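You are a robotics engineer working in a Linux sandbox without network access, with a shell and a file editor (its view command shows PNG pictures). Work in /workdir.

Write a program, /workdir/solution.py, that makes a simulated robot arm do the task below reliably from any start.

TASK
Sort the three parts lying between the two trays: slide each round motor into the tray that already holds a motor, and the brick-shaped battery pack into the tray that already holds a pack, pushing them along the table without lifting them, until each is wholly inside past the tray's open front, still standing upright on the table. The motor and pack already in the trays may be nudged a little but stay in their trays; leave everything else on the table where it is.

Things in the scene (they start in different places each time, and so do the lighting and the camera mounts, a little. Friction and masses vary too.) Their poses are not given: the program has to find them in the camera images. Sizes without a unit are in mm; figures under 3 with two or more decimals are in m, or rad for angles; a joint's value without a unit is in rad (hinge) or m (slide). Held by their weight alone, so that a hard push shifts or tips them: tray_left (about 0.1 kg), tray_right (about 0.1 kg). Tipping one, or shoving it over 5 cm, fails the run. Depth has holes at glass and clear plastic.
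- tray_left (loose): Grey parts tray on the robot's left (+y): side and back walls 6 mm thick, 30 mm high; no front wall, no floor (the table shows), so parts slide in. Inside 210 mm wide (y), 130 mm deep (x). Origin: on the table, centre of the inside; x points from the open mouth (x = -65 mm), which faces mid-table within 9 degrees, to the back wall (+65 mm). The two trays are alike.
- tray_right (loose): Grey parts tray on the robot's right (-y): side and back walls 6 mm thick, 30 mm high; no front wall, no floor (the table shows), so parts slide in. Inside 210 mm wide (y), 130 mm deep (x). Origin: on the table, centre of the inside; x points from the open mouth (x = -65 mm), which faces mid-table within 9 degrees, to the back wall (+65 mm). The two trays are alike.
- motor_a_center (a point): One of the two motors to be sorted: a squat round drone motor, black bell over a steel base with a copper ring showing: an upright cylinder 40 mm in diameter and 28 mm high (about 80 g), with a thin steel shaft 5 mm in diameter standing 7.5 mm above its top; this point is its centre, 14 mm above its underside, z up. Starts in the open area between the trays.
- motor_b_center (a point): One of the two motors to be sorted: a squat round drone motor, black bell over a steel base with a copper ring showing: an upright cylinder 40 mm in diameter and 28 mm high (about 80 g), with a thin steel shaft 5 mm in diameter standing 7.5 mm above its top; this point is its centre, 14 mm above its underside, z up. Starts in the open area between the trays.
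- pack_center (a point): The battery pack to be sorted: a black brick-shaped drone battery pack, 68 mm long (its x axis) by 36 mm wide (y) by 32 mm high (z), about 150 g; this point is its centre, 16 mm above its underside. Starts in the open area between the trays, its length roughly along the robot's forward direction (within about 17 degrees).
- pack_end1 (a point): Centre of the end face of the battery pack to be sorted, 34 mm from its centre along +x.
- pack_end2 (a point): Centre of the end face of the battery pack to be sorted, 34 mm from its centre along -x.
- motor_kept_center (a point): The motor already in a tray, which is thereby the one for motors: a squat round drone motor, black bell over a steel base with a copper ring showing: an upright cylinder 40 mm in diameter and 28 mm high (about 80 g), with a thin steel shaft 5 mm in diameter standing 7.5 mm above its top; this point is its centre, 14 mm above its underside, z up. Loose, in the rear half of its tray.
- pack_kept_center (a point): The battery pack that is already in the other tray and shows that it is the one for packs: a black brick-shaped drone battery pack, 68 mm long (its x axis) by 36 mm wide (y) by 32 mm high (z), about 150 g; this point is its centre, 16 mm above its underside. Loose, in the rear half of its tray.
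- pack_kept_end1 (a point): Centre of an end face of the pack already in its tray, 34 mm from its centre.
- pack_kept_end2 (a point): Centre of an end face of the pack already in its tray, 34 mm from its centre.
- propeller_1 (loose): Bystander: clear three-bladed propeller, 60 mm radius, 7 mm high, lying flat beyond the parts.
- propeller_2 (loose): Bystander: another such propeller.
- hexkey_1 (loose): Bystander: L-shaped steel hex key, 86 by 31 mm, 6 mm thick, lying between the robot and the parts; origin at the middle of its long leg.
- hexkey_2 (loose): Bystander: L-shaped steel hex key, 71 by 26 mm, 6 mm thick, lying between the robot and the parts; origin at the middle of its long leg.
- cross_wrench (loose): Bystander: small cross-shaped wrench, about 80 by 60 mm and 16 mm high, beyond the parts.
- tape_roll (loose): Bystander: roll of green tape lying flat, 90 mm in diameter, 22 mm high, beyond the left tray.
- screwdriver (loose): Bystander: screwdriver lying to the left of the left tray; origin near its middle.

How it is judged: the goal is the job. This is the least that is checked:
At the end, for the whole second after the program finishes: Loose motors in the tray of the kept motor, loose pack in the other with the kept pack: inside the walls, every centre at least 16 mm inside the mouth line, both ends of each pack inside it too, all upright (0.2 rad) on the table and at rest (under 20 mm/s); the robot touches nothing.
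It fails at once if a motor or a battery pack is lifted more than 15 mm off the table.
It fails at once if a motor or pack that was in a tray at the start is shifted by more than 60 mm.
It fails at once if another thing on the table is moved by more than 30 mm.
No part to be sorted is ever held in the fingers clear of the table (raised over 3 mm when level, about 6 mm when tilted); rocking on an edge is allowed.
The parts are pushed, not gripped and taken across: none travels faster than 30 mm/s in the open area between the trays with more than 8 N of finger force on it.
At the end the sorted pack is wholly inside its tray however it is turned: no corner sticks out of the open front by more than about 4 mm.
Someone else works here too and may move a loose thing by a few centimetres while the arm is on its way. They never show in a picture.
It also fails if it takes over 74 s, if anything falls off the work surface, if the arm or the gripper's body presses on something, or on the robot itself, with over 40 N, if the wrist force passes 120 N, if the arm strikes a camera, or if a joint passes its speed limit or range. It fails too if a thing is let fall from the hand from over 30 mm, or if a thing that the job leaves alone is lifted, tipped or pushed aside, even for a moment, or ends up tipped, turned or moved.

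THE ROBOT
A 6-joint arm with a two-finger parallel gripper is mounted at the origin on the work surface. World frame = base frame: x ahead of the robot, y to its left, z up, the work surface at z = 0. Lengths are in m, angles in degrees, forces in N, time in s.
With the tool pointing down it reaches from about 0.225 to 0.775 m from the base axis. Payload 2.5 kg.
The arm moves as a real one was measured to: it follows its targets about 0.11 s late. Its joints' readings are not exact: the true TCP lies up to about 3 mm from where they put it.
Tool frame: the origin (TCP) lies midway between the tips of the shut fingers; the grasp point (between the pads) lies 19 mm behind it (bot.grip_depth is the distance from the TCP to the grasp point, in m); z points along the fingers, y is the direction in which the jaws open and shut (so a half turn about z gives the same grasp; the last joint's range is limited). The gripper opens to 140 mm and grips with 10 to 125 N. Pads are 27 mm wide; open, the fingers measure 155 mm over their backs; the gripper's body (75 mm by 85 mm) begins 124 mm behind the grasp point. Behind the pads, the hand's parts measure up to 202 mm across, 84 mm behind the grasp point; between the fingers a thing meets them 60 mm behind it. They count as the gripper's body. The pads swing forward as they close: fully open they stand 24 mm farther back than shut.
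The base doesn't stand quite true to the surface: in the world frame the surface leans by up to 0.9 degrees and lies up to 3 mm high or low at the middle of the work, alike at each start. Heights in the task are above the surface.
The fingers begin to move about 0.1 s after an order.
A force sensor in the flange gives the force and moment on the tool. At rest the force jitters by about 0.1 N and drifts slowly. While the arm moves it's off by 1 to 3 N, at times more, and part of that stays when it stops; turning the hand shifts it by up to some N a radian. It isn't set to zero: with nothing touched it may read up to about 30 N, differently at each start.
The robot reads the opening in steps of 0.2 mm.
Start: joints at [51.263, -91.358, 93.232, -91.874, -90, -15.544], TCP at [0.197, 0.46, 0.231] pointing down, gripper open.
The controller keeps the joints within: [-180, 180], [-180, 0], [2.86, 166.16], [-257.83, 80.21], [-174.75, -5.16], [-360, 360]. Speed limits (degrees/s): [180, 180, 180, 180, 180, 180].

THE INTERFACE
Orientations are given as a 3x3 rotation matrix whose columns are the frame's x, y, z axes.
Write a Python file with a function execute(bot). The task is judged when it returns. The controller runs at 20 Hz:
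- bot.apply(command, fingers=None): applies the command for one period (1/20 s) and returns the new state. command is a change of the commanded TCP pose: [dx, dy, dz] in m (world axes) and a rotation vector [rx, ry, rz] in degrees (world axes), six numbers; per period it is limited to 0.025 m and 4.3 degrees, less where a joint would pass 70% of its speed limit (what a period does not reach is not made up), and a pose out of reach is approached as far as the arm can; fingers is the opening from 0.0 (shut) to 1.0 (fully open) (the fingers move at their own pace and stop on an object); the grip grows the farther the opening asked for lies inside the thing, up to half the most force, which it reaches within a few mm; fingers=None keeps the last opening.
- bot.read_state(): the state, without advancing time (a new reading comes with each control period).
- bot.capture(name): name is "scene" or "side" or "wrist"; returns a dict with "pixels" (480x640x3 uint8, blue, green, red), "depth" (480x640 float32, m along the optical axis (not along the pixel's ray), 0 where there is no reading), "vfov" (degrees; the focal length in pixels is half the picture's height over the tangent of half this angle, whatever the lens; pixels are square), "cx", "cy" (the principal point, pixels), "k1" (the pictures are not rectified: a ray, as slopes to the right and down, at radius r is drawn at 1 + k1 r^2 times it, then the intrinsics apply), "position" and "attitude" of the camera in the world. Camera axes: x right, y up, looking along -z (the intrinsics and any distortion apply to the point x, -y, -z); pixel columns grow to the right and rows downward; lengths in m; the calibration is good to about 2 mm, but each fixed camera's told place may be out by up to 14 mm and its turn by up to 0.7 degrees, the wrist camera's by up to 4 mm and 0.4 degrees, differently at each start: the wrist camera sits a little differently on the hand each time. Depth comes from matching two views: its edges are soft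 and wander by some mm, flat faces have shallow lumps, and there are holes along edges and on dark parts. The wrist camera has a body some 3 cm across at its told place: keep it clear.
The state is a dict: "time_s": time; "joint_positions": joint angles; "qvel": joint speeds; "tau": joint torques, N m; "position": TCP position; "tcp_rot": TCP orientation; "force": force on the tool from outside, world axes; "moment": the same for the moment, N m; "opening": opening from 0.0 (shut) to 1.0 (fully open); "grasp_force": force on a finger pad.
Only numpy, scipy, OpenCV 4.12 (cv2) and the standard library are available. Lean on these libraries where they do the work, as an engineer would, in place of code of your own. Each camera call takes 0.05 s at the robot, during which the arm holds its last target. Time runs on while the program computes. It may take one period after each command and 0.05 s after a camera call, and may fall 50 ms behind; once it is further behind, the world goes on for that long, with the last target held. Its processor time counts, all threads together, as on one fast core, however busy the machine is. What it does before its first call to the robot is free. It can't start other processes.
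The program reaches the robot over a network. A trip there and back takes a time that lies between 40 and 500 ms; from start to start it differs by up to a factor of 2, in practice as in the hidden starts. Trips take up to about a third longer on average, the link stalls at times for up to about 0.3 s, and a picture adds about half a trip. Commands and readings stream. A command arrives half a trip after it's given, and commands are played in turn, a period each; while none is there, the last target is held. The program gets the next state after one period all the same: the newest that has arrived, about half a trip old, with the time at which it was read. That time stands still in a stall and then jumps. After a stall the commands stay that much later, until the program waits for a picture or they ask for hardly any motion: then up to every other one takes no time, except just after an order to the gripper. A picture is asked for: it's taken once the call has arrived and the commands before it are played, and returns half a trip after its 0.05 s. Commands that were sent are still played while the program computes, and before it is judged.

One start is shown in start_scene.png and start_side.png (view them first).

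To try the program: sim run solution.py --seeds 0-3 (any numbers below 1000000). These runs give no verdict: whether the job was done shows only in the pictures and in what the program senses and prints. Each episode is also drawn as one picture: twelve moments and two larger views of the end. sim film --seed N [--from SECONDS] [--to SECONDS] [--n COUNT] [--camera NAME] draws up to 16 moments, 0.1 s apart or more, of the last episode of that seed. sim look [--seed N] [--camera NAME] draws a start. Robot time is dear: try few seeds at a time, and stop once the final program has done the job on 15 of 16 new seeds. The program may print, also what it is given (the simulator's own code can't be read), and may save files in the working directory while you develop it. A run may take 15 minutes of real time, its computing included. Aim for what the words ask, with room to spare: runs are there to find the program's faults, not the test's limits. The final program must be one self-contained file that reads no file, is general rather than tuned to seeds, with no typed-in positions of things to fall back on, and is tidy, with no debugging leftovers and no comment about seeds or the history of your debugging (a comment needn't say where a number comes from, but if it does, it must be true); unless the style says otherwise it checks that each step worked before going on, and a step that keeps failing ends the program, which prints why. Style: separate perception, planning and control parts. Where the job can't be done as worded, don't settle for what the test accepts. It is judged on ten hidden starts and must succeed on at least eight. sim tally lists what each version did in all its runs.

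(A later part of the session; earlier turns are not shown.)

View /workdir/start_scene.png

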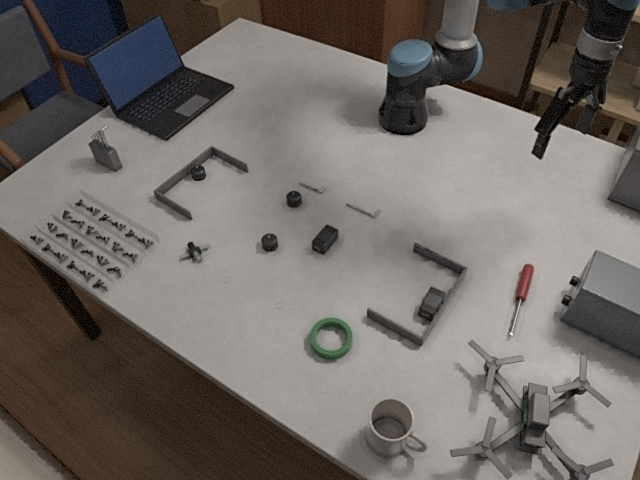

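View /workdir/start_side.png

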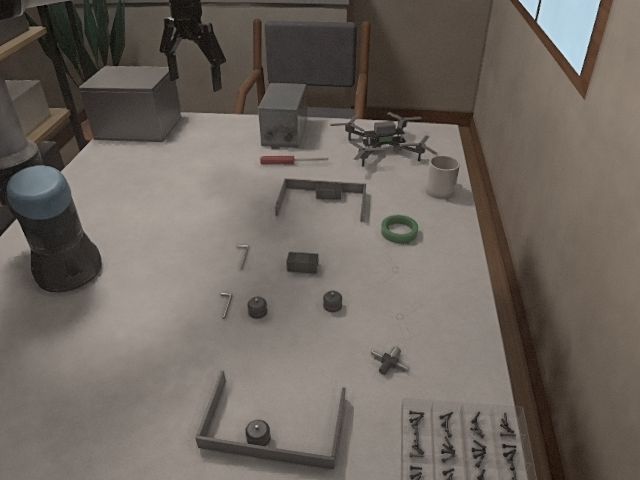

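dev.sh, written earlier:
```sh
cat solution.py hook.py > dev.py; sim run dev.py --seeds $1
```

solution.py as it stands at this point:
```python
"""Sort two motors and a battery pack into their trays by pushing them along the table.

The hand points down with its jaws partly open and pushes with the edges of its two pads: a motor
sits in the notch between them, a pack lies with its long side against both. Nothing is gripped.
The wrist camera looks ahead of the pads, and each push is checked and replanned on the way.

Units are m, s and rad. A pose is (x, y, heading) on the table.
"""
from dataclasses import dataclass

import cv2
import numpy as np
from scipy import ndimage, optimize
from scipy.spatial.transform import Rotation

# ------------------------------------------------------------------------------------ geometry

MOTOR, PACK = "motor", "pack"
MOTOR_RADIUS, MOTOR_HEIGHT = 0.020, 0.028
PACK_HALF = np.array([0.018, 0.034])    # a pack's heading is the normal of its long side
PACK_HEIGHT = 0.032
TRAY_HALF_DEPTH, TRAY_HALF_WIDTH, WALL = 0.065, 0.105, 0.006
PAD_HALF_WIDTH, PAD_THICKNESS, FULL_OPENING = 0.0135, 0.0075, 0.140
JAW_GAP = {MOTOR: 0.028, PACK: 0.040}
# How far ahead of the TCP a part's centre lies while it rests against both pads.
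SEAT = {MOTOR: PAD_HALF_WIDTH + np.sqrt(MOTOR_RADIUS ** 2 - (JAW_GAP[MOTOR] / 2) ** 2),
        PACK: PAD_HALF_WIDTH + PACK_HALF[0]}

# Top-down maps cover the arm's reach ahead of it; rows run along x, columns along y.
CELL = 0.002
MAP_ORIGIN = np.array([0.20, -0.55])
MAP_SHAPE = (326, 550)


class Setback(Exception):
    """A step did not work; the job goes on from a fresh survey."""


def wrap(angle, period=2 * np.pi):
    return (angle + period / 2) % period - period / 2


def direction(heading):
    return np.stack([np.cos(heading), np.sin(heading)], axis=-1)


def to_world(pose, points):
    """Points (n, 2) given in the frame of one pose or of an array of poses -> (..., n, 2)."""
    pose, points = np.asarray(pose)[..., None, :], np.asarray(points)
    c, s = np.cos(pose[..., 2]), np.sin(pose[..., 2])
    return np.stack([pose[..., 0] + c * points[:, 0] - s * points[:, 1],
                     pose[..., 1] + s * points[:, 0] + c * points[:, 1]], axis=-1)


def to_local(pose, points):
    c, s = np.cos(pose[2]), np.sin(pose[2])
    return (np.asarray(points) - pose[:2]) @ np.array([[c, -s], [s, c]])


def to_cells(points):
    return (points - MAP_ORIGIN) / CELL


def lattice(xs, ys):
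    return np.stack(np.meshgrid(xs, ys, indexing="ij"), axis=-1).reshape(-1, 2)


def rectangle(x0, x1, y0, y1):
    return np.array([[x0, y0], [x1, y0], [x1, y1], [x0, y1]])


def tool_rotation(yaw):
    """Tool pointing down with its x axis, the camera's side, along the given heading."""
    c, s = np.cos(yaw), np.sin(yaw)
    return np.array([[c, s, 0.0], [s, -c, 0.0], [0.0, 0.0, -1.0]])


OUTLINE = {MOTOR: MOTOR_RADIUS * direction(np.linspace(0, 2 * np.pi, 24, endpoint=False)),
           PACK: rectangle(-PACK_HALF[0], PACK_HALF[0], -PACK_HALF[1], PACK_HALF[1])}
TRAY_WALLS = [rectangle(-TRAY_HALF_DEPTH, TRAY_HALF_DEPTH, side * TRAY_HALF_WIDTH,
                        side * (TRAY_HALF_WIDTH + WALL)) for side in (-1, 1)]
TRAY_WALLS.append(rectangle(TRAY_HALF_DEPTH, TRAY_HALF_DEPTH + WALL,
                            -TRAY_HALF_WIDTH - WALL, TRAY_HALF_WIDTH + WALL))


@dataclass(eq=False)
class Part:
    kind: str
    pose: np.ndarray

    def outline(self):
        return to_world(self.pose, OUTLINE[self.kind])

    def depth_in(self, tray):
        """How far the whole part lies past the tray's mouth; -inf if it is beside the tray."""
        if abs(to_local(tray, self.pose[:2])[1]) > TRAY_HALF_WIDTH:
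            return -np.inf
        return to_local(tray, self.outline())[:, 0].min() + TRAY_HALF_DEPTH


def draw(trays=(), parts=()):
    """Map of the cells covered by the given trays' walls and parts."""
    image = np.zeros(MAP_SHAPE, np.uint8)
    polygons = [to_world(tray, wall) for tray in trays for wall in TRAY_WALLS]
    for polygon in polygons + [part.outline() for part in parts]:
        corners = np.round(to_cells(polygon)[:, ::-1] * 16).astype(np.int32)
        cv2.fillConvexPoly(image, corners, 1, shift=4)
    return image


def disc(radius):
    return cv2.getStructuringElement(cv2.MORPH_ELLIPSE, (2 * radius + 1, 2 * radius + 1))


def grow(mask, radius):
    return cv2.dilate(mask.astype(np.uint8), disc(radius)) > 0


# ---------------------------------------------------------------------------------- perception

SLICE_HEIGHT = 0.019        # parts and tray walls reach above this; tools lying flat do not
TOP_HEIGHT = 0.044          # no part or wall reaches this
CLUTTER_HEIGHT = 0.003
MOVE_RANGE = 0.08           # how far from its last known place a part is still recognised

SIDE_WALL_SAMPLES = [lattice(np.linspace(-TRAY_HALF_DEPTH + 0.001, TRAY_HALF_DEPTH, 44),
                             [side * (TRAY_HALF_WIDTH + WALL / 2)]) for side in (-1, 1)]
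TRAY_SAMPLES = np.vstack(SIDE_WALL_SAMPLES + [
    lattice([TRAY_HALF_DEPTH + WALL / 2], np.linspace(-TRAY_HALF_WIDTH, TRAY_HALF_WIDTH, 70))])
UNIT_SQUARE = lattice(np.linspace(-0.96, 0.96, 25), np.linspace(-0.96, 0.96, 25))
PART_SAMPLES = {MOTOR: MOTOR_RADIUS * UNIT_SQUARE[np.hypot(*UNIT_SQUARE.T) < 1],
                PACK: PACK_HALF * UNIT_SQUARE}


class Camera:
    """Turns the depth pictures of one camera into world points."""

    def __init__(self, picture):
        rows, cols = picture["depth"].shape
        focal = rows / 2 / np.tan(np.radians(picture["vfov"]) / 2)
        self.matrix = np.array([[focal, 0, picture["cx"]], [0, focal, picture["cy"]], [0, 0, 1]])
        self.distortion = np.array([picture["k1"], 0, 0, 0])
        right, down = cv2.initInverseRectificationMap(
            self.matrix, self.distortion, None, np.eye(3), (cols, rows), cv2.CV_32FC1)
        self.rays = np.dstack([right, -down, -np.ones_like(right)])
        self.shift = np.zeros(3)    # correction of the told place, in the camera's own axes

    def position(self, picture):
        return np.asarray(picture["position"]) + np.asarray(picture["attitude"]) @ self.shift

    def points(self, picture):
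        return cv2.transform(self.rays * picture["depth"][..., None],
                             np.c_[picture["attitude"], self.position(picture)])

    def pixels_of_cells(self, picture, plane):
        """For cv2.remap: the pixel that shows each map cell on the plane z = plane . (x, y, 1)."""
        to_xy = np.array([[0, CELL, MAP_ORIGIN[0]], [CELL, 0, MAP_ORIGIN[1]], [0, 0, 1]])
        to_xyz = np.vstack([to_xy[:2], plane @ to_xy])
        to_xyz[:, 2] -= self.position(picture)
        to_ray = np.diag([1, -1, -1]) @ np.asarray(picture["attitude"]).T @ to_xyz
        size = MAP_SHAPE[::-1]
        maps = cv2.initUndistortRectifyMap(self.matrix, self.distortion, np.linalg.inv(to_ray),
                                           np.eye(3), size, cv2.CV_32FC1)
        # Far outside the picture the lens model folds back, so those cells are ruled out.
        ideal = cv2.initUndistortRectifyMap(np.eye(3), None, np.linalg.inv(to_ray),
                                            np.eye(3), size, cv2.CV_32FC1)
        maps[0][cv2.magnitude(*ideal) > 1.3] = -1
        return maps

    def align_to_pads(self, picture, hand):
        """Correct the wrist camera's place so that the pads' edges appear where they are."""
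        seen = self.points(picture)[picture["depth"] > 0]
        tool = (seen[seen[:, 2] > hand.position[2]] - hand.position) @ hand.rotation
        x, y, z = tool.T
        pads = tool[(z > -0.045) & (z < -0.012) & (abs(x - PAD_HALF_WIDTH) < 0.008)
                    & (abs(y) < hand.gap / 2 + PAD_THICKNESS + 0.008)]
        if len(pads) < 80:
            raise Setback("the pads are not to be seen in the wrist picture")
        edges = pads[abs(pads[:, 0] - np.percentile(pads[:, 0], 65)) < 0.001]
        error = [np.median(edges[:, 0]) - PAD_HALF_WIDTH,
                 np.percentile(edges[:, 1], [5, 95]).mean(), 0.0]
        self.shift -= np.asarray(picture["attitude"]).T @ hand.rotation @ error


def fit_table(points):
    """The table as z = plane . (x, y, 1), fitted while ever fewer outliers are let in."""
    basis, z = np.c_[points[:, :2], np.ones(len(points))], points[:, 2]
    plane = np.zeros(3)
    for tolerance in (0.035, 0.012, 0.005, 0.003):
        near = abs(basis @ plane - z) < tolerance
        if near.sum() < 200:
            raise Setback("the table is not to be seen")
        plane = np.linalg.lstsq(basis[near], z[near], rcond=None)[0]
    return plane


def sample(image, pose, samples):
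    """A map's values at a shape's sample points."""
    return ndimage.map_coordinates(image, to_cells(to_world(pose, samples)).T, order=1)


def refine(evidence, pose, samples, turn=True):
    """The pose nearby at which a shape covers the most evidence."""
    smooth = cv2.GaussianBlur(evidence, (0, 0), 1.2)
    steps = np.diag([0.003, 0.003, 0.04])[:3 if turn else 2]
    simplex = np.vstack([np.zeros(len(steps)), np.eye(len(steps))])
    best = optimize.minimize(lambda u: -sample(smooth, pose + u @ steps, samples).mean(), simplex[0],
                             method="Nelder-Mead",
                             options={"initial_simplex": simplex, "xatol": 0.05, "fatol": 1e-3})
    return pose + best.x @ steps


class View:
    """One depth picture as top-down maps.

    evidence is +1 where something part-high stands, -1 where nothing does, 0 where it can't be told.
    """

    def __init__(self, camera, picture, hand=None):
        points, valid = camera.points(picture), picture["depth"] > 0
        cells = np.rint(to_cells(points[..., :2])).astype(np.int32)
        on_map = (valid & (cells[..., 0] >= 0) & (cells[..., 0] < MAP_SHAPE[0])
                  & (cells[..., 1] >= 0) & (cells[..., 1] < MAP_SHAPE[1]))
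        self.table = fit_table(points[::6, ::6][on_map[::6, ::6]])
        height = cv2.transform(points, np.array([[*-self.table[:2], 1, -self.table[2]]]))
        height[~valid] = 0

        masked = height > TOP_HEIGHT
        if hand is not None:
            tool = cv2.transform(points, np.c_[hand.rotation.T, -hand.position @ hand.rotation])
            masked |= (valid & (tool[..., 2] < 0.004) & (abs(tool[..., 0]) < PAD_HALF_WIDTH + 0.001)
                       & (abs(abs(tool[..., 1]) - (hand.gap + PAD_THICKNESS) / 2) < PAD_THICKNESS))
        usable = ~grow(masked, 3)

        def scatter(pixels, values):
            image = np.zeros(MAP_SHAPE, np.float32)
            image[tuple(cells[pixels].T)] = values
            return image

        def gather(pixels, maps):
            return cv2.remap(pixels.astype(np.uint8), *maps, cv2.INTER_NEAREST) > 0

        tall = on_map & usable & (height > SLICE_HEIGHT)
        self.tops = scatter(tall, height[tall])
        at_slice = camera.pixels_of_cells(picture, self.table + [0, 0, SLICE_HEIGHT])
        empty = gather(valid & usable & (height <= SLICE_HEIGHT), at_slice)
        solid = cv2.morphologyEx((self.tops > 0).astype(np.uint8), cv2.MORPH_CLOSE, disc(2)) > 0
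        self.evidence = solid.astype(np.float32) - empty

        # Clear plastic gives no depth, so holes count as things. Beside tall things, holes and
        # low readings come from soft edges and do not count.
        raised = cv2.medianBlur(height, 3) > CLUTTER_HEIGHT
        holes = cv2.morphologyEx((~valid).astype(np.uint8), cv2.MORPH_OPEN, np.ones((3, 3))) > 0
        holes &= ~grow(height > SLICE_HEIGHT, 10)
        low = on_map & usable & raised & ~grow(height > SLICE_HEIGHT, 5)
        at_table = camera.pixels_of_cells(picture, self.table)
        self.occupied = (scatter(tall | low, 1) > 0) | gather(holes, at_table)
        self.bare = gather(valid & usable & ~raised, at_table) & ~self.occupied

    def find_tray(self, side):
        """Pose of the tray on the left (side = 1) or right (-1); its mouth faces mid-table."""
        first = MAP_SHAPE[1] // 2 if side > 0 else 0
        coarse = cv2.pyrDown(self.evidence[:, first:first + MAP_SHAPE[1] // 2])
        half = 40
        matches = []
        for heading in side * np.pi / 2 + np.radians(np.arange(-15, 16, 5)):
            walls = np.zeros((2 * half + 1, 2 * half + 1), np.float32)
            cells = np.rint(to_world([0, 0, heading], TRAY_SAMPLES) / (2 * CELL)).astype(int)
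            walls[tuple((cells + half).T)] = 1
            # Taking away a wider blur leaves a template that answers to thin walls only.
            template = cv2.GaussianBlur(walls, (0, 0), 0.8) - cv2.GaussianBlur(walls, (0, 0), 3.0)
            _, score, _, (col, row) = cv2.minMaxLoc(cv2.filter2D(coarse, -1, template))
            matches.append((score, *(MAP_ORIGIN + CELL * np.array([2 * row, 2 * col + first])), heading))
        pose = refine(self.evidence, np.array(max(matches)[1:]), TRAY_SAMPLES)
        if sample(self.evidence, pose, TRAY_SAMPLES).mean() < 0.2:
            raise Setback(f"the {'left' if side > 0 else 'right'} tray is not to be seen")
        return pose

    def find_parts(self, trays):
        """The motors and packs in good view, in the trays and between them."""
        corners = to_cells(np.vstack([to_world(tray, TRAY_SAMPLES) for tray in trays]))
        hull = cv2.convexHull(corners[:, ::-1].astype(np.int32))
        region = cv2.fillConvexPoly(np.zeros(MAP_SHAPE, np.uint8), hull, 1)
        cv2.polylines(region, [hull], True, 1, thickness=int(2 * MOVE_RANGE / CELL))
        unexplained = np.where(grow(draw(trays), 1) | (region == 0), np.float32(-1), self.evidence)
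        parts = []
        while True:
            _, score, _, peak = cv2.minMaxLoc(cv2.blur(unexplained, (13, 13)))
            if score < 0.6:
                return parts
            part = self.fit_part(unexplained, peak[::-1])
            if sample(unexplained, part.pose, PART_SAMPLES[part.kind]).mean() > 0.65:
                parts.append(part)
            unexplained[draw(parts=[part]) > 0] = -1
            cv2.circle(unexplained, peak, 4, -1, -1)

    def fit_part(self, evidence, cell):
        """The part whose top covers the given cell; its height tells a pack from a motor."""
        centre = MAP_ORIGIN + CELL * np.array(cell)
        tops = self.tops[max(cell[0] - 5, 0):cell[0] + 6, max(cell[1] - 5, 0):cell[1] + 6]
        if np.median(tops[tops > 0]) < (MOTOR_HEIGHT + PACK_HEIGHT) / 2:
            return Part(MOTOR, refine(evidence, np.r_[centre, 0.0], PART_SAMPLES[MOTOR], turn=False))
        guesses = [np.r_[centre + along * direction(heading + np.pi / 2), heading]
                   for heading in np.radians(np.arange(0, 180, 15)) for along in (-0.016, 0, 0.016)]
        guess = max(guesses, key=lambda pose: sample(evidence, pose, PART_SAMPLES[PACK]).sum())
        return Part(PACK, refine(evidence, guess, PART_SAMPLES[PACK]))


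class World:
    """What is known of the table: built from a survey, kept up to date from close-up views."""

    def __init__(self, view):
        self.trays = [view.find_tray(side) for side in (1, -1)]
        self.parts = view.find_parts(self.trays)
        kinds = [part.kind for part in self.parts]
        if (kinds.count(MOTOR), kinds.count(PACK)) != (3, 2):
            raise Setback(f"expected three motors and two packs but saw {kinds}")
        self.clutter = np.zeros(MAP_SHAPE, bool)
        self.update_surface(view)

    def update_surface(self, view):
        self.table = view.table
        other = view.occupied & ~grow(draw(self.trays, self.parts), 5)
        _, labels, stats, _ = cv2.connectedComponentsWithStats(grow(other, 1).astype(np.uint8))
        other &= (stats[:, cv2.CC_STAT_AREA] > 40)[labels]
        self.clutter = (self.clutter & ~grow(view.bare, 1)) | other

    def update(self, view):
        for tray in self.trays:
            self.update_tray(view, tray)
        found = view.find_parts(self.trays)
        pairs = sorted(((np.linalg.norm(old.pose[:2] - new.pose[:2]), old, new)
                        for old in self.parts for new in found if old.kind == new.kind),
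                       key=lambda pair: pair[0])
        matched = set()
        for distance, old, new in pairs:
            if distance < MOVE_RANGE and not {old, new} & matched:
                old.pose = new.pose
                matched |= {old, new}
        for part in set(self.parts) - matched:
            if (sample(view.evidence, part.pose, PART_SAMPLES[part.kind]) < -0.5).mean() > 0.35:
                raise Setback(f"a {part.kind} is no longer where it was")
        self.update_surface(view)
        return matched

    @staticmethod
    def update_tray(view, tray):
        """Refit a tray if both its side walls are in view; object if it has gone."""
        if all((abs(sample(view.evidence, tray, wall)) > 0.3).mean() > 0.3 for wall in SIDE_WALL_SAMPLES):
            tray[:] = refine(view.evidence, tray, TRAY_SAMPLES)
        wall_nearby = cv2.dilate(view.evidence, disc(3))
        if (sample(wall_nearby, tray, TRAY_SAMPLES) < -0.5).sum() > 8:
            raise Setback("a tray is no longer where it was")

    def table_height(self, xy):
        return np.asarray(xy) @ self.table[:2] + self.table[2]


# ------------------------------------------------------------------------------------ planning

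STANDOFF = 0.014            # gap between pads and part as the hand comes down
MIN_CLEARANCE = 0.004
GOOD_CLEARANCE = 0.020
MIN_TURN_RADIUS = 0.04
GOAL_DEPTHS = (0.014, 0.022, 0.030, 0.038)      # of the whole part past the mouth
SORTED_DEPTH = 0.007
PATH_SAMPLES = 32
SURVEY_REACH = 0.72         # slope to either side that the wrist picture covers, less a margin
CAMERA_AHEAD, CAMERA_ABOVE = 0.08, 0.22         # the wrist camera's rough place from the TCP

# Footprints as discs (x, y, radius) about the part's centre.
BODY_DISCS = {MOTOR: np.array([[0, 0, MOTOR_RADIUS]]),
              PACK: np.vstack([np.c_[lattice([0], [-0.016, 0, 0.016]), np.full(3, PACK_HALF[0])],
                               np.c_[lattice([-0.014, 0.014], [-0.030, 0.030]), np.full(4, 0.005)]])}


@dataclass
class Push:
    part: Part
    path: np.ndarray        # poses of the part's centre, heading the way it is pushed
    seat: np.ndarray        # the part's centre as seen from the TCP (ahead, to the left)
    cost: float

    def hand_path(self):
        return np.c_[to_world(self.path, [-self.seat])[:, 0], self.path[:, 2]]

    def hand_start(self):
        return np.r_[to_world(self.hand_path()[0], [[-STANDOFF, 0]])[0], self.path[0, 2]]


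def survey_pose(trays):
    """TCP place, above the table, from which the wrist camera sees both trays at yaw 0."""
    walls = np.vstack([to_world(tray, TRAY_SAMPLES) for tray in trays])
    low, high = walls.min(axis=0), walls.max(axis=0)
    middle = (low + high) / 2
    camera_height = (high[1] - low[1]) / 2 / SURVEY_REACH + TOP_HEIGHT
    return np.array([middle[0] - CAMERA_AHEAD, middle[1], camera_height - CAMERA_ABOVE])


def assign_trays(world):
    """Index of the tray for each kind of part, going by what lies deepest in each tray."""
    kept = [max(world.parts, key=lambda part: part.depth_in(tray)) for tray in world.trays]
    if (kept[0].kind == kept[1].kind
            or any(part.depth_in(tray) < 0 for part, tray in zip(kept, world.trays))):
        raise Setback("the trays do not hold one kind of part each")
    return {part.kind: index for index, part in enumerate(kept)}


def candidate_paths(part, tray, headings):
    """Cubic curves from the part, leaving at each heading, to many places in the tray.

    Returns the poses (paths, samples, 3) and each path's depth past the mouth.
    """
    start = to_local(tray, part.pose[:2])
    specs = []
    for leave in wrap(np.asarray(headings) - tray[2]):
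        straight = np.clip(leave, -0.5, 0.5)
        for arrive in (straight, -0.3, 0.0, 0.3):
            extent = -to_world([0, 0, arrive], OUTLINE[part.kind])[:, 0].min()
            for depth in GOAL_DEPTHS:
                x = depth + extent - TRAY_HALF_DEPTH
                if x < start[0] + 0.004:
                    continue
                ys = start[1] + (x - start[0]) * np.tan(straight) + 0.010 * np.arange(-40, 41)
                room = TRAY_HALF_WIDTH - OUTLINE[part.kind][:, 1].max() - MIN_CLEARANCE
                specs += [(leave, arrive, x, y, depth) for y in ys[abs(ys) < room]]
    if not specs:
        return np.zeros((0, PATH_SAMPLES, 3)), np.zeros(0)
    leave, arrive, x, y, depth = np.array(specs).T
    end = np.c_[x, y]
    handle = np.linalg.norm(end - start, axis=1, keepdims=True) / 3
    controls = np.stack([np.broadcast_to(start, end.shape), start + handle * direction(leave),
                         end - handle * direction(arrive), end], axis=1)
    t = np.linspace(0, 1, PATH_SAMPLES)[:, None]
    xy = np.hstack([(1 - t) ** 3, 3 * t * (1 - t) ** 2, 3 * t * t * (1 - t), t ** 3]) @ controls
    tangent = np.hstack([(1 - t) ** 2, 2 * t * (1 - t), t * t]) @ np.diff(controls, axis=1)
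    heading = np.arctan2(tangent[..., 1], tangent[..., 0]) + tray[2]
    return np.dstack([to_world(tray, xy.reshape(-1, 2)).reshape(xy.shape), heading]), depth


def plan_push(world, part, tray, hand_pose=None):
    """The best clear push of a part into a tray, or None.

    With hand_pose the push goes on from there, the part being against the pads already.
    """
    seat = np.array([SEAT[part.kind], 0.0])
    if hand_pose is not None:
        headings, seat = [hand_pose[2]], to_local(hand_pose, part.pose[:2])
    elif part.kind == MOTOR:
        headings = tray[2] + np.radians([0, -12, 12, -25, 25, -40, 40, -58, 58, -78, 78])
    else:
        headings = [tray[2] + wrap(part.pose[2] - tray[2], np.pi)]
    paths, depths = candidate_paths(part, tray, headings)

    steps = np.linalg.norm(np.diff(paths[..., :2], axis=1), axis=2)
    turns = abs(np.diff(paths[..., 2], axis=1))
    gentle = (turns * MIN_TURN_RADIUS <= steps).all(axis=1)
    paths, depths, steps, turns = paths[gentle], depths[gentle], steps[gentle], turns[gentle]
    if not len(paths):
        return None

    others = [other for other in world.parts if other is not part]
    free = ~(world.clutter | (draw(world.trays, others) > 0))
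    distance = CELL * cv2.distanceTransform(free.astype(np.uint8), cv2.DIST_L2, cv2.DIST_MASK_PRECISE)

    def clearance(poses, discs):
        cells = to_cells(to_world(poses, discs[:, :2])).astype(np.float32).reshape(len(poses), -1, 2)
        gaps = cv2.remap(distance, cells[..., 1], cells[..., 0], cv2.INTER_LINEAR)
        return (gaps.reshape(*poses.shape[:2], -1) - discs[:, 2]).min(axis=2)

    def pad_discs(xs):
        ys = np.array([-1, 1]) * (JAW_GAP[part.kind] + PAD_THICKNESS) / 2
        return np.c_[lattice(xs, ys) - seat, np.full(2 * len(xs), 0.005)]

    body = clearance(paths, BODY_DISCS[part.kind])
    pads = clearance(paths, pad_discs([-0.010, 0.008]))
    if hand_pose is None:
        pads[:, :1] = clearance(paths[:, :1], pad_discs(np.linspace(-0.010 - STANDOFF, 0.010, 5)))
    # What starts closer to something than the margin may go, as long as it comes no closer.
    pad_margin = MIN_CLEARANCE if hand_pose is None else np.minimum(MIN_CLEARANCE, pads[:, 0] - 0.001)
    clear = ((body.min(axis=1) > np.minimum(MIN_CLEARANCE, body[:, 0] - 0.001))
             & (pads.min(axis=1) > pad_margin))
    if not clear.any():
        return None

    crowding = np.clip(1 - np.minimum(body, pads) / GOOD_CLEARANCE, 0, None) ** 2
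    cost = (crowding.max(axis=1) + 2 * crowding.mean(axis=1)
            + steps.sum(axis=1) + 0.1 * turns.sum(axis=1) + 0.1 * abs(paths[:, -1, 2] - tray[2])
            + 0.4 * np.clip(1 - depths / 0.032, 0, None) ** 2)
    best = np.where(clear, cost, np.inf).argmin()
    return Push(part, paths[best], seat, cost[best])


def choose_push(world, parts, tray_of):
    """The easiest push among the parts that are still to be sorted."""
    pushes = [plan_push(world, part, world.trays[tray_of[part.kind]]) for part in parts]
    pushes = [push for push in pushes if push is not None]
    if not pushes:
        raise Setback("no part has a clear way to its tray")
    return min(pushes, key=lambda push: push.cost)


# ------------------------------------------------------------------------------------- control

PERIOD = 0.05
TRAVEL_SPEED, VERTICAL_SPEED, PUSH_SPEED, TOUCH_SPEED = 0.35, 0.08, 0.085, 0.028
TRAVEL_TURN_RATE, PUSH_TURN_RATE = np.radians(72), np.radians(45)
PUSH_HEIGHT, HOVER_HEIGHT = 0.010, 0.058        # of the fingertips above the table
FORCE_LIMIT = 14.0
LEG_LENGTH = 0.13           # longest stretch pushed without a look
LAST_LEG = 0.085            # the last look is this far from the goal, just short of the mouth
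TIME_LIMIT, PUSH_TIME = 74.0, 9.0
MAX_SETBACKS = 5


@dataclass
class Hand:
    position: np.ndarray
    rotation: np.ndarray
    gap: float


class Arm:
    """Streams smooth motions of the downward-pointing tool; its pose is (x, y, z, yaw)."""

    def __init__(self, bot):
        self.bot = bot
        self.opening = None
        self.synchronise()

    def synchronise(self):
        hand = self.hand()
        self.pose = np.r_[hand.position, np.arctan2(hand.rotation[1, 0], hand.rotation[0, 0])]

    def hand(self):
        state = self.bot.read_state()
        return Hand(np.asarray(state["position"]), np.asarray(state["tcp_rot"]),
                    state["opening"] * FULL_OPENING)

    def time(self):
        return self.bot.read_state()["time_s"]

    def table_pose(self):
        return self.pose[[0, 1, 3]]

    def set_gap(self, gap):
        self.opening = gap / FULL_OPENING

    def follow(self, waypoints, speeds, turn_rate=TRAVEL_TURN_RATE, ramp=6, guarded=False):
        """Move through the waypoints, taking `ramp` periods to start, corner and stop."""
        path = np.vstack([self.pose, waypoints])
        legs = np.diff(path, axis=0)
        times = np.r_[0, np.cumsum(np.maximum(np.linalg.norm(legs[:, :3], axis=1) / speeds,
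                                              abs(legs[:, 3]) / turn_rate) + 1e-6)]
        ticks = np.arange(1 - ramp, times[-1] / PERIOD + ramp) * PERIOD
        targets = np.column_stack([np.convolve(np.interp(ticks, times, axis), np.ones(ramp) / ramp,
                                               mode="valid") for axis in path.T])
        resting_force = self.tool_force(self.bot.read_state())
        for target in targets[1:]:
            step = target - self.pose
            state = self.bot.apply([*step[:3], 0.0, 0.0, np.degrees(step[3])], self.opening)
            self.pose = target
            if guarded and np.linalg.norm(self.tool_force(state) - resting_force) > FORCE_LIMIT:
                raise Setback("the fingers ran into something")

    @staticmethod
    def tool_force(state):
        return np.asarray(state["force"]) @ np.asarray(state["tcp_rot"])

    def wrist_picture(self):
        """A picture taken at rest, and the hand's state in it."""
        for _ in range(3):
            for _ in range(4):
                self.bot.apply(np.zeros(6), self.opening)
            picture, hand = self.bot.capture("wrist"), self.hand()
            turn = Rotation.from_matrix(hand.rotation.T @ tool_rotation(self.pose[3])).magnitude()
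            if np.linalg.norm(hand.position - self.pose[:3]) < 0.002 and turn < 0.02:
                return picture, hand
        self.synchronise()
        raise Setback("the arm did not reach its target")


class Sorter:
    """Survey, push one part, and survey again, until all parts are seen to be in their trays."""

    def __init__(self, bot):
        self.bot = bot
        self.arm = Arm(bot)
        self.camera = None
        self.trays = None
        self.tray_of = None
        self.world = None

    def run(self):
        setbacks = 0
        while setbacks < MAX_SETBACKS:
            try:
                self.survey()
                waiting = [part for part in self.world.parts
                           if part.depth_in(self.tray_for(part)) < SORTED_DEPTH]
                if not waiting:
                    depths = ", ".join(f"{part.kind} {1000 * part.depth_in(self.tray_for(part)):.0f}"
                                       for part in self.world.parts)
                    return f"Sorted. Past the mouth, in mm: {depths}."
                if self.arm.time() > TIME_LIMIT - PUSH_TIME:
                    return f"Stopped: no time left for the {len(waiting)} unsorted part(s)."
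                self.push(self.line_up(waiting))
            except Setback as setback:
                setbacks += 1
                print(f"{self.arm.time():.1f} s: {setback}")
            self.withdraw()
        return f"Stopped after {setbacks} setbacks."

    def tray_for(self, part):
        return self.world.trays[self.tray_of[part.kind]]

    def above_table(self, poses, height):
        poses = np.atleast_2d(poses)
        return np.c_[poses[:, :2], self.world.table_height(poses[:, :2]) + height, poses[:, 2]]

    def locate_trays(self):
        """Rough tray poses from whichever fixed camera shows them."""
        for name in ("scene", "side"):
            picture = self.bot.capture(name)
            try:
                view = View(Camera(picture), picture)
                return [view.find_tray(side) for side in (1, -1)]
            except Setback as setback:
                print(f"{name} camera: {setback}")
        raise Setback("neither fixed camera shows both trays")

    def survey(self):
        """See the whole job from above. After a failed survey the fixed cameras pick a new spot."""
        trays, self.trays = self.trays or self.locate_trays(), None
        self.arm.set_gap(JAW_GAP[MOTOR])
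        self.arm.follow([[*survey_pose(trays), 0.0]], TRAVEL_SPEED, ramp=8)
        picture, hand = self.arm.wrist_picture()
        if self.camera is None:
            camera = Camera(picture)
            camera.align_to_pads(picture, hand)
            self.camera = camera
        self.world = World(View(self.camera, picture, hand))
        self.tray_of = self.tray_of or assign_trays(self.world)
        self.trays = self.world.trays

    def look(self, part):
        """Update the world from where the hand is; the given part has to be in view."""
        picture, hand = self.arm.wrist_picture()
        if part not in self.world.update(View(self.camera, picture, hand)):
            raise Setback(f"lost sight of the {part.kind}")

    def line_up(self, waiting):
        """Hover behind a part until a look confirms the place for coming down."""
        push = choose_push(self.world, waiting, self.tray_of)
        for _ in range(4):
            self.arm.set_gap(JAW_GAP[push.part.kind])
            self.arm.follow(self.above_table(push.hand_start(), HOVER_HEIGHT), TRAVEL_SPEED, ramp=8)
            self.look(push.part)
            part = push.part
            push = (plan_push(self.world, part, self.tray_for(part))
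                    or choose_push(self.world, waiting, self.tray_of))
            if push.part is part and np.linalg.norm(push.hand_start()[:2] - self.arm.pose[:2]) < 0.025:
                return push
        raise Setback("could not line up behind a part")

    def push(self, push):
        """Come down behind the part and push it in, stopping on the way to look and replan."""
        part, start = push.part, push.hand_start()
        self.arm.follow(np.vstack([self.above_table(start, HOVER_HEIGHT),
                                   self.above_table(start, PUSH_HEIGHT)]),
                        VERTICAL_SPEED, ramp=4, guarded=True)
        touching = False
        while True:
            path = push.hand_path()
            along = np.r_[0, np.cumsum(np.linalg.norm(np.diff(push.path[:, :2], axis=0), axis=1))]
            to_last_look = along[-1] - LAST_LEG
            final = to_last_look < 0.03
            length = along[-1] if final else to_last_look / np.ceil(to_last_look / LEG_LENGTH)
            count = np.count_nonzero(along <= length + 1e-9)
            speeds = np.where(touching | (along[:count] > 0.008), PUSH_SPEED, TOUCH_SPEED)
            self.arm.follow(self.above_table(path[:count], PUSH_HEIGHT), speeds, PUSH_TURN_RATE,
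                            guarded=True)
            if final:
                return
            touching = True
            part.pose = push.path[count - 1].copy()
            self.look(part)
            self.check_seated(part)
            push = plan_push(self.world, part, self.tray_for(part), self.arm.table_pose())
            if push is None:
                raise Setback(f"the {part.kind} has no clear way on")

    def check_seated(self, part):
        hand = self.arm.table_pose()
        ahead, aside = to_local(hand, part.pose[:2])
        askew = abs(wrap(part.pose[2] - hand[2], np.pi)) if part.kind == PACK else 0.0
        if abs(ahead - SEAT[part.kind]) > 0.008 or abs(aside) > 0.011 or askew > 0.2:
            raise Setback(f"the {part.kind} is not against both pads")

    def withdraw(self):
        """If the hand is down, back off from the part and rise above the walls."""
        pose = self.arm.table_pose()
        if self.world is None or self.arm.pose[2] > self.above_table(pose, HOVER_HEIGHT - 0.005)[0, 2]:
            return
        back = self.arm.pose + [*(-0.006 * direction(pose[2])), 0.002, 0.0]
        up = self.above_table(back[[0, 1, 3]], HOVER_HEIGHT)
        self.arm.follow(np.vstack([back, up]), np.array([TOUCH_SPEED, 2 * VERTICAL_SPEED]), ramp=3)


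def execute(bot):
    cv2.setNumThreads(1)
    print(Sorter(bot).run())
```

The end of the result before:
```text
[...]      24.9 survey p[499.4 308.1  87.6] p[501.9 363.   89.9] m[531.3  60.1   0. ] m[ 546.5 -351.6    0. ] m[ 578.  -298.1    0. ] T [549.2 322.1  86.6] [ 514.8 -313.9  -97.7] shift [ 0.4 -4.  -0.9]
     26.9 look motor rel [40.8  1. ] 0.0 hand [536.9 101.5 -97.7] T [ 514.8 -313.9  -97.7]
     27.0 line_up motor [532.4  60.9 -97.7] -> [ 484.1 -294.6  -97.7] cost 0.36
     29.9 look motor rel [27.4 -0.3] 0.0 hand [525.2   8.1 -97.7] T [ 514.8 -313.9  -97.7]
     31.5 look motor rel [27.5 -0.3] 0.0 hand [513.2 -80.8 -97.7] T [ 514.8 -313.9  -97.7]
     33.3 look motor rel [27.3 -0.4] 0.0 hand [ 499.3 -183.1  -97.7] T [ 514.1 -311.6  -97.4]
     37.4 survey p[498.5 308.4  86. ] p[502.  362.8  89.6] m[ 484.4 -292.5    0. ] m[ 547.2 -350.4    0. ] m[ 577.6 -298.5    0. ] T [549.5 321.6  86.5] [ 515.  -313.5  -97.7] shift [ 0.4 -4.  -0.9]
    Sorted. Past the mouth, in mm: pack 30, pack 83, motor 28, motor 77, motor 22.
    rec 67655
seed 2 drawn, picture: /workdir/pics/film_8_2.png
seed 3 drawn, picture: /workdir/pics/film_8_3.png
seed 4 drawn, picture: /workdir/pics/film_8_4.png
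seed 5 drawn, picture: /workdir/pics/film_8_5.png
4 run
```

```bash
cd /workdir; cat > stress.py <<'E'
import numpy as np,cv2,sys,time
import solution as S
cv2.setNumThreads(1)
rng=np.random.default_rng(int(sys.argv[1])); U=rng.uniform
bad=0;N=250;cl=[];dep=[];ims=[];tm=[]
for n in range(N):
    w=S.World.__new__(S.World)
    w.trays=[np.array([U(.505,.56),s*U(.28,.335),s*np.pi/2+U(-.157,.157)]) for s in(1,-1)]
    k=rng.permutation(2); tray_of={'motor':k[0],'pack':k[1]}
    kept=[S.Part(kd,np.r_[S.to_world(w.trays[i],[[U(.025,.04),U(-.06,.06)]])[0],w.trays[i][2]+U(-.1,.1)]) for kd,i in tray_of.items()]
    loose=[S.Part(kd,np.array([x+U(-.008,.008),U(-.09,.09),np.pi/2+U(-.3,.3)])) for kd,x in zip(rng.permutation(['motor','motor','pack']),(.455,.537,.619))]
    c=np.zeros(S.MAP_SHAPE,'u1')
    for y in(U(-.12,-.05),U(.03,.1)):
        P=S.to_world([U(.39,.405),y,U(-.15,.15)],[[0,-.04],[0,.04],[-.03,.04]]); cv2.polylines(c,[np.int32(S.to_cells(P)[:,::-1])],False,1,3)
        P=np.array([[U(.68,.70),y],[.76,y]]); cv2.polylines(c,[np.int32(S.to_cells(P)[:,::-1])],False,1,6)
    w.clutter=c>0; w.parts=kept+loose
    for _ in range(100):
        p=loose[rng.integers(3)]; old=p.pose.copy(); p.pose=old+np.r_[U(.02,.045)*S.direction(U(0,6.28)),U(-.3,.3)]
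        if not (S.grow(S.draw(parts=[p]),2)&((S.draw(w.trays,[q for q in w.parts if q is not p])>0)|w.clutter)).any(): break
        p.pose=old
    left=list(loose)
    while left:
        try:
            t=time.process_time(); pu=S.choose_push(w,left,tray_of); tm.append(time.process_time()-t)
        except S.Setback:
            bad+=1; im=((S.draw(w.trays,w.parts)>0)|w.clutter).astype('u1')*255; cv2.putText(im,'motor->%s'%('right' if k[0]==0 else 'left'),(100,80),0,.6,255); ims.append(im[50:300,80:470]); break
        d=cv2.distanceTransform((~((S.draw(w.trays,[q for q in w.parts if q is not pu.part])>0)|w.clutter)).astype('u1'),cv2.DIST_L2,0)*2
        cl.append(min(S.sample(d,q,S.OUTLINE[pu.part.kind]).min() for q in pu.path[16:]))
        pu.part.pose=pu.path[-1].copy(); dep.append(pu.part.depth_in(w.trays[tray_of[pu.part.kind]])*1e3); left.remove(pu.part)
print('stuck',bad,'of',N,'clear',np.percentile(cl,[0,1,5,50]),'depth',np.percentile(dep,[0,1,5,50]),'t',max(tm))
if ims:
    ims=(ims+[ims[0]*0]*12)[:12]; cv2.imwrite('v.png',np.vstack([np.hstack(ims[i:i+4]) for i in(0,4,8)]))
E
python3 stress.py 0
```

```text
stuck 11 of 250 clear [ 6.39777756 11.87366044 15.50770588 21.03295803] depth [14. 14. 22. 30.] t 0.32752624799999985
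```

View /workdir/v.png

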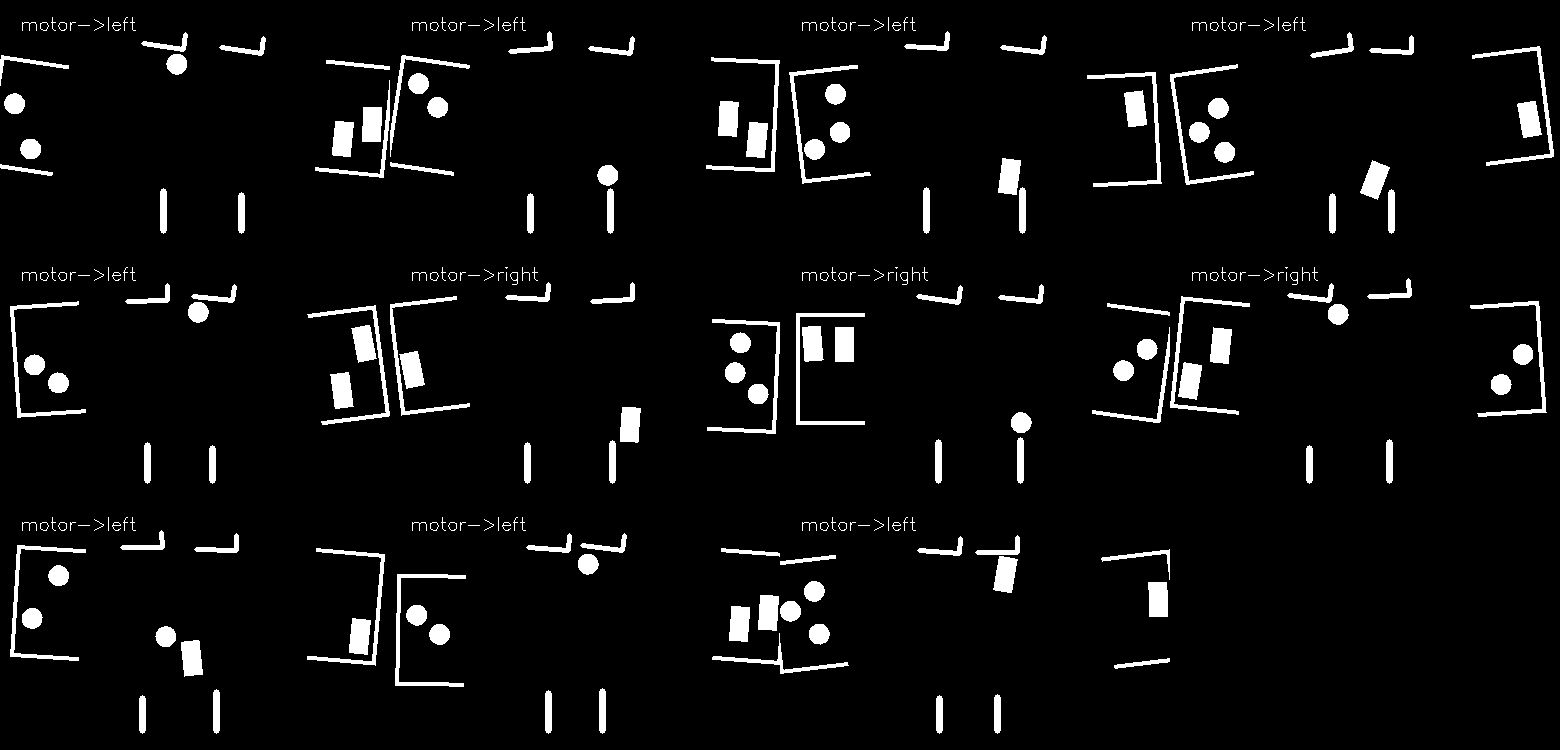

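```bash
cd /workdir; python3 - <<'E'
s=open('solution.py').read()
a=s.index("JAW_GAP = {"); b=s.index("# Top-down maps cover")
s=s[:a]+"\n"+s[b:]
s=s.replace('''STANDOFF = 0.014 ''','''WIDE_GAP = {MOTOR: 0.028, PACK: 0.040}          # jaw gap that steers a part best
NARROW_GAP = {MOTOR: 0.016, PACK: 0.020}        # for where the pads have no room otherwise
STANDOFF = 0.014 ''')
s=s.replace('''    seat: np.ndarray        # the part's centre as seen from the TCP (ahead, to the left)
    cost: float
''','''    gap: float
    seat: np.ndarray        # the part's centre as seen from the TCP (ahead, to the left)
    cost: float

    def distances(self):
        return np.r_[0, np.cumsum(np.linalg.norm(np.diff(self.path[:, :2], axis=0), axis=1))]
''')
s=s.replace('''def survey_pose(''','''def seat_distance(kind, gap):
    """How far ahead of the TCP a part's centre lies while it rests against both pads."""
    return PAD_HALF_WIDTH + (np.sqrt(MOTOR_RADIUS ** 2 - gap ** 2 / 4) if kind == MOTOR else PACK_HALF[0])


def survey_pose(''')
s=s.replace("def plan_push(world, part, tray, hand_pose=None)","def plan_push(world, part, tray, gap, hand_pose=None)")
s=s.replace("np.array([SEAT[part.kind], 0.0])","np.array([seat_distance(part.kind, gap), 0.0])")
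s=s.replace("(JAW_GAP[part.kind] + PAD_THICKNESS)","(gap + PAD_THICKNESS)")
s=s.replace("        gaps = cv2.remap","        room = cv2.remap").replace("(gaps.reshape","(room.reshape")
s=s.replace("paths[best], seat,","paths[best], gap, seat,")
a=s.index("    pushes = [plan_push"); b=s.index("\n\n# ---",a)
s=s[:a]+'''    for gaps in (WIDE_GAP, NARROW_GAP):
        pushes = [plan_push(world, part, world.trays[tray_of[part.kind]], gaps[part.kind])
                  for part in parts]
        if any(pushes):
            return min(filter(None, pushes), key=lambda push: push.cost)
    raise Setback("no part has a clear way to its tray")
'''+s[b:]
s=s.replace("set_gap(JAW_GAP[MOTOR])","set_gap(WIDE_GAP[MOTOR])").replace("set_gap(JAW_GAP[push.part.kind])","set_gap(push.gap)")
s=s.replace('''            part = push.part
            push = (plan_push(self.world, part, self.tray_for(part))
                    or choose_push(self.world, waiting, self.tray_of))
            if push.part is part and np.linalg.norm(push.hand_start()[:2] - self.arm.pose[:2]) < 0.025:
                return push
''','''            confirmed = plan_push(self.world, push.part, self.tray_for(push.part), push.gap)
            if confirmed and np.linalg.norm(confirmed.hand_start()[:2] - self.arm.pose[:2]) < 0.025:
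                return confirmed
            push = confirmed or choose_push(self.world, waiting, self.tray_of)
''')
s=s.replace('''            path = push.hand_path()
            along = np.r_[0, np.cumsum(np.linalg.norm(np.diff(push.path[:, :2], axis=0), axis=1))]
''','''            path, along = push.hand_path(), push.distances()
''')
s=s.replace("count = np.count_nonzero(along <= length + 1e-9)","count = abs(along - length).argmin() + 1")
s=s.replace("self.check_seated(part)","self.check_seated(part, push.gap)").replace("def check_seated(self, part)","def check_seated(self, part, gap)")
s=s.replace("self.tray_for(part), self.arm.table_pose())","self.tray_for(part), push.gap, self.arm.table_pose())")
s=s.replace("abs(ahead - SEAT[part.kind]) > 0.008 or abs(aside) > 0.011","abs(ahead - seat_distance(part.kind, gap)) > 0.008 or abs(aside) > 0.4 * gap")
s=s.replace('''                if self.arm.time() > TIME_LIMIT - PUSH_TIME:
                    return f"Stopped: no time left for the {len(waiting)} unsorted part(s)."
                self.push(self.line_up(waiting))
''','''                push = self.line_up(waiting)
                if self.arm.time() + PUSH_OVERHEAD + push.distances()[-1] / PUSH_SPEED > TIME_LIMIT:
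                    return f"Stopped: no time left for the {len(waiting)} unsorted part(s)."
                self.push(push)
''')
s=s.replace("TIME_LIMIT, PUSH_TIME = 74.0, 9.0","TIME_LIMIT = 74.0\nPUSH_OVERHEAD = 6.0         # for coming down, looking, withdrawing and the last survey")
open('solution.py','w').write(s)
E
grep -n "JAW_GAP\|SEAT\[" solution.py; python3 stress.py 0; sh dev.sh 6-9 | grep -v " look "
```

```text
stuck 4 of 250 clear [ 6.39777756 11.80429015 15.28184342 21.01424122] depth [14. 14. 22. 30.] t 0.18855471499999998
seed 6: ran (36.34 s, 1.57 s of it while the program computed)
  peaks (forces smoothed over 0.04 s; joint_speed as a share of its limit): {'wrist_N': 1.62, 'joint_speed': 0.41}
  printed:
      3.0 survey p[449.3  56.2  99.3] m[529.9 -50.    0. ] p[573.3 340.7  89.8] m[ 598.3 -330.8    0. ] m[616. -62.   0.] T [534.2 300.4  88.1] [ 562.  -299.8  -92.1] shift [ 0.2 -1.  -0.2]
      5.2 line_up motor [530.7 -50.  -92.1] -> [ 521.9 -283.2  -92.1] cost 0.23
     13.8 survey p[449.7  56.3 100.2] m[ 522.7 -280.8    0. ] p[574.  340.4  89.6] m[ 598.8 -330.3    0. ] m[616.5 -62.4   0. ] T [534.  300.1  87.7] [ 561.7 -299.8  -92.1] shift [ 0.2 -1.  -0.2]
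     15.7 line_up motor [617.3 -62.4 -80.1] -> [ 625.5 -279.   -92.1] cost 0.30
     24.2 survey p[449.5  56.4  98.2] m[ 522.8 -281.4    0. ] p[573.9 340.6  89.7] m[ 599.3 -330.4    0. ] m[ 630. -278.    0.] T [534.1 300.1  87.9] [ 561.7 -300.1  -92.5] shift [ 0.2 -1.  -0.2]
     26.4 line_up pack [452.   55.1  99.6] -> [492.5 284.6  87.9] cost 0.56
     35.0 survey p[482.7 287.   86.7] m[ 522.4 -280.9    0. ] p[574.  340.7  90. ] m[ 598.9 -330.7    0. ] m[ 629.6 -278.2    0. ] T [534.1 300.4  87.9] [ 561.7 -300.1  -92.1] shift [ 0.2 -1.  -0.2]
    Sorted. Past the mouth, in mm: pack 31, motor 27, pack 88, motor 74, motor 21.
    rec 1389
seed 7: ran (38.0 s, 1.38 s of it while the program computed)
  peaks (forces smoothed over 0.04 s; joint_speed as a share of its limit): {'wrist_N': 1.54, 'joint_speed': 0.42}
  printed:
      2.9 survey p[458.7  18.9  74.5] p[ 527.  -323.1   96.9] m[528.8  17.6   0. ] m[543.6 368.4   0. ] m[615.1  -4.7   0. ] T [536.8 326.7  86.3] [ 527.9 -288.2  -84.1] shift [ 2.3 -0.9 -0.2]
      5.1 line_up motor [616.3  -5.7  98.3] -> [590.5 308.2  86.3] cost 0.34
     14.6 survey p[458.8  18.7  75.7] p[ 527.  -322.8   95.2] m[528.4  17.7   0. ] m[543.7 368.    0. ] m[585.2 307.    0. ] T [536.9 326.7  86.1] [ 527.8 -288.4  -84.1] shift [ 2.3 -0.9 -0.2]
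     16.8 line_up pack [ 461.3   20.2 -105.5] -> [ 495.3 -274.7  -84.1] cost 0.51
     25.6 survey p[ 482.5 -268.6   98. ] p[ 527.3 -322.5   98.2] m[528.9  18.    0. ] m[543.6 368.8   0. ] m[584.9 306.4   0. ] T [536.6 326.9  86.1] [ 527.6 -288.1  -84. ] shift [ 2.3 -0.9 -0.2]
     27.7 line_up motor [530.4  17.6  98.1] -> [518.  313.1  86.1] cost 0.32
     36.7 survey p[ 482.9 -269.    97.8] m[505.6 311.5   0. ] p[ 527.  -322.6   96.1] m[543.8 368.    0. ] m[584.8 306.1   0. ] T [536.9 326.5  85.9] [ 527.4 -288.3  -84. ] shift [ 2.3 -0.9 -0.2]
    Sorted. Past the mouth, in mm: pack 22, motor 28, pack 81, motor 87, motor 28.
    rec 87933
seed 8: ran (38.39 s, 1.48 s of it while the program computed)
  peaks (forces smoothed over 0.04 s; joint_speed as a share of its limit): {'wrist_N': 2.85, 'joint_speed': 0.43}; upsets: ['motor_a was moved 16 mm at 4.5 s']
  printed:
      3.3 survey p[456.7  13.9  72.3] p[524.8 367.5  86.8] m[ 529.2 -344.3    0. ] m[530.2 -22.4   0. ] m[610.4 -19.1   0. ] T [525.4 330.   95.3] [ 555.1 -315.1  -91.6] shift [3.1 0.3 0.1]
      5.4 line_up motor [610.  -16.9 -91.6] -> [ 602.  -301.4  -91.6] cost 0.29
     14.5 survey p[456.9  13.7  73. ] p[524.5 368.   85.9] m[ 529.7 -344.8    0. ] m[538.6  -9.6   0. ] m[ 602.4 -303.     0. ] T [525.3 329.8  95.3] [ 555.2 -315.3  -91.6] shift [3.1 0.3 0.1]
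     16.7 line_up motor [ 538.5   -7.6 -103.6] -> [ 488.4 -298.5 -103.6] cost 0.34
     26.0 survey p[457.1  13.9  73.8] m[ 493.6 -295.2    0. ] p[524.6 367.8  87. ] m[ 530.4 -344.9    0. ] m[ 602.8 -303.1    0. ] T [525.3 329.9  95.4] [ 555.6 -315.2  -91.8] shift [3.1 0.3 0.1]
     27.9 line_up pack [459.   15.6  73.7] -> [476.6 308.2  95.4] cost 0.39
     37.1 survey p[478.1 309.9  88.7] m[ 493.2 -295.1    0. ] p[524.6 367.   83.7] m[ 530.  -344.4    0. ] m[ 602.5 -302.4    0. ] T [525.5 329.7  95.4] [ 555.1 -315.2  -91.5] shift [3.1 0.3 0.1]
    Sorted. Past the mouth, in mm: pack 28, motor 27, pack 78, motor 75, motor 31.
    rec 45963
seed 9: ran (39.73 s, 1.7 s of it while the program computed)
  peaks (forces smoothed over 0.04 s; joint_speed as a share of its limit): {'wrist_N': 2.14, 'joint_speed': 0.44}; upsets: ['motor_a was moved 22 mm at 4.3 s']
  printed:
      3.0 survey m[460.5 -34.    0. ] p[541.2  78.6 104.1] p[556.1 333.6 103.4] m[ 580.7 -312.8    0. ] m[623.6  34.    0. ] T [553.2 295.6  95.3] [ 549.6 -286.8  -82.5] shift [-0.3 -1.8 -0.4]
    5.2 s: a motor is no longer where it was
      7.5 survey m[460.4 -33.7   0. ] p[541.   78.5 104.7] p[555.5 334.1 100.8] m[ 580.  -312.4    0. ] m[604.7  22.8   0. ] T [553.1 295.8  95.3] [ 549.7 -286.9  -82.5] shift [-0.3 -1.8 -0.4]
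      9.4 line_up motor [459.2 -32.  -82.5] -> [ 491.7 -279.3  -82.5] cost 0.25
     17.8 survey m[ 493.8 -277.6    0. ] p[541.   78.6 104.3] p[555.5 333.8 101.6] m[ 580.4 -312.4    0. ] m[604.8  23.7   0. ] T [553.  296.1  95.2] [ 549.6 -286.7  -82.6] shift [-0.3 -1.8 -0.4]
     20.0 line_up motor [ 603.8   22.8 -107.6] -> [ 600.9 -256.8  -82.6] cost 0.38
     28.9 survey m[ 494.  -277.5    0. ] p[540.8  78.  104.2] p[555.5 334.3 102. ] m[ 580.  -312.4    0. ] m[ 612. -256.    0.] T [552.9 296.2  95.1] [ 549.7 -286.6  -82.6] shift [-0.3 -1.8 -0.4]
     31.0 line_up pack [541.7  77.7 103.5] -> [516.6 267.8  95.1] cost 0.25
     38.4 survey m[ 493.8 -277.2    0. ] p[512.3 269.3  96.5] p[555.6 334.  100.8] m[ 579.9 -312.     0. ] m[ 611.6 -256.1    0. ] T [553.2 295.7  95.1] [ 549.8 -286.4  -82.4] shift [-0.3 -1.8 -0.4]
    Sorted. Past the mouth, in mm: motor 29, pack 23, pack 82, motor 75, motor 23.
    rec 93024
seed 6 drawn, picture: /workdir/pics/film_12_6.png
seed 7 drawn, picture: /workdir/pics/film_12_7.png
seed 8 drawn, picture: /workdir/pics/film_12_8.png
seed 9 drawn, picture: /workdir/pics/film_12_9.png
4 run
```

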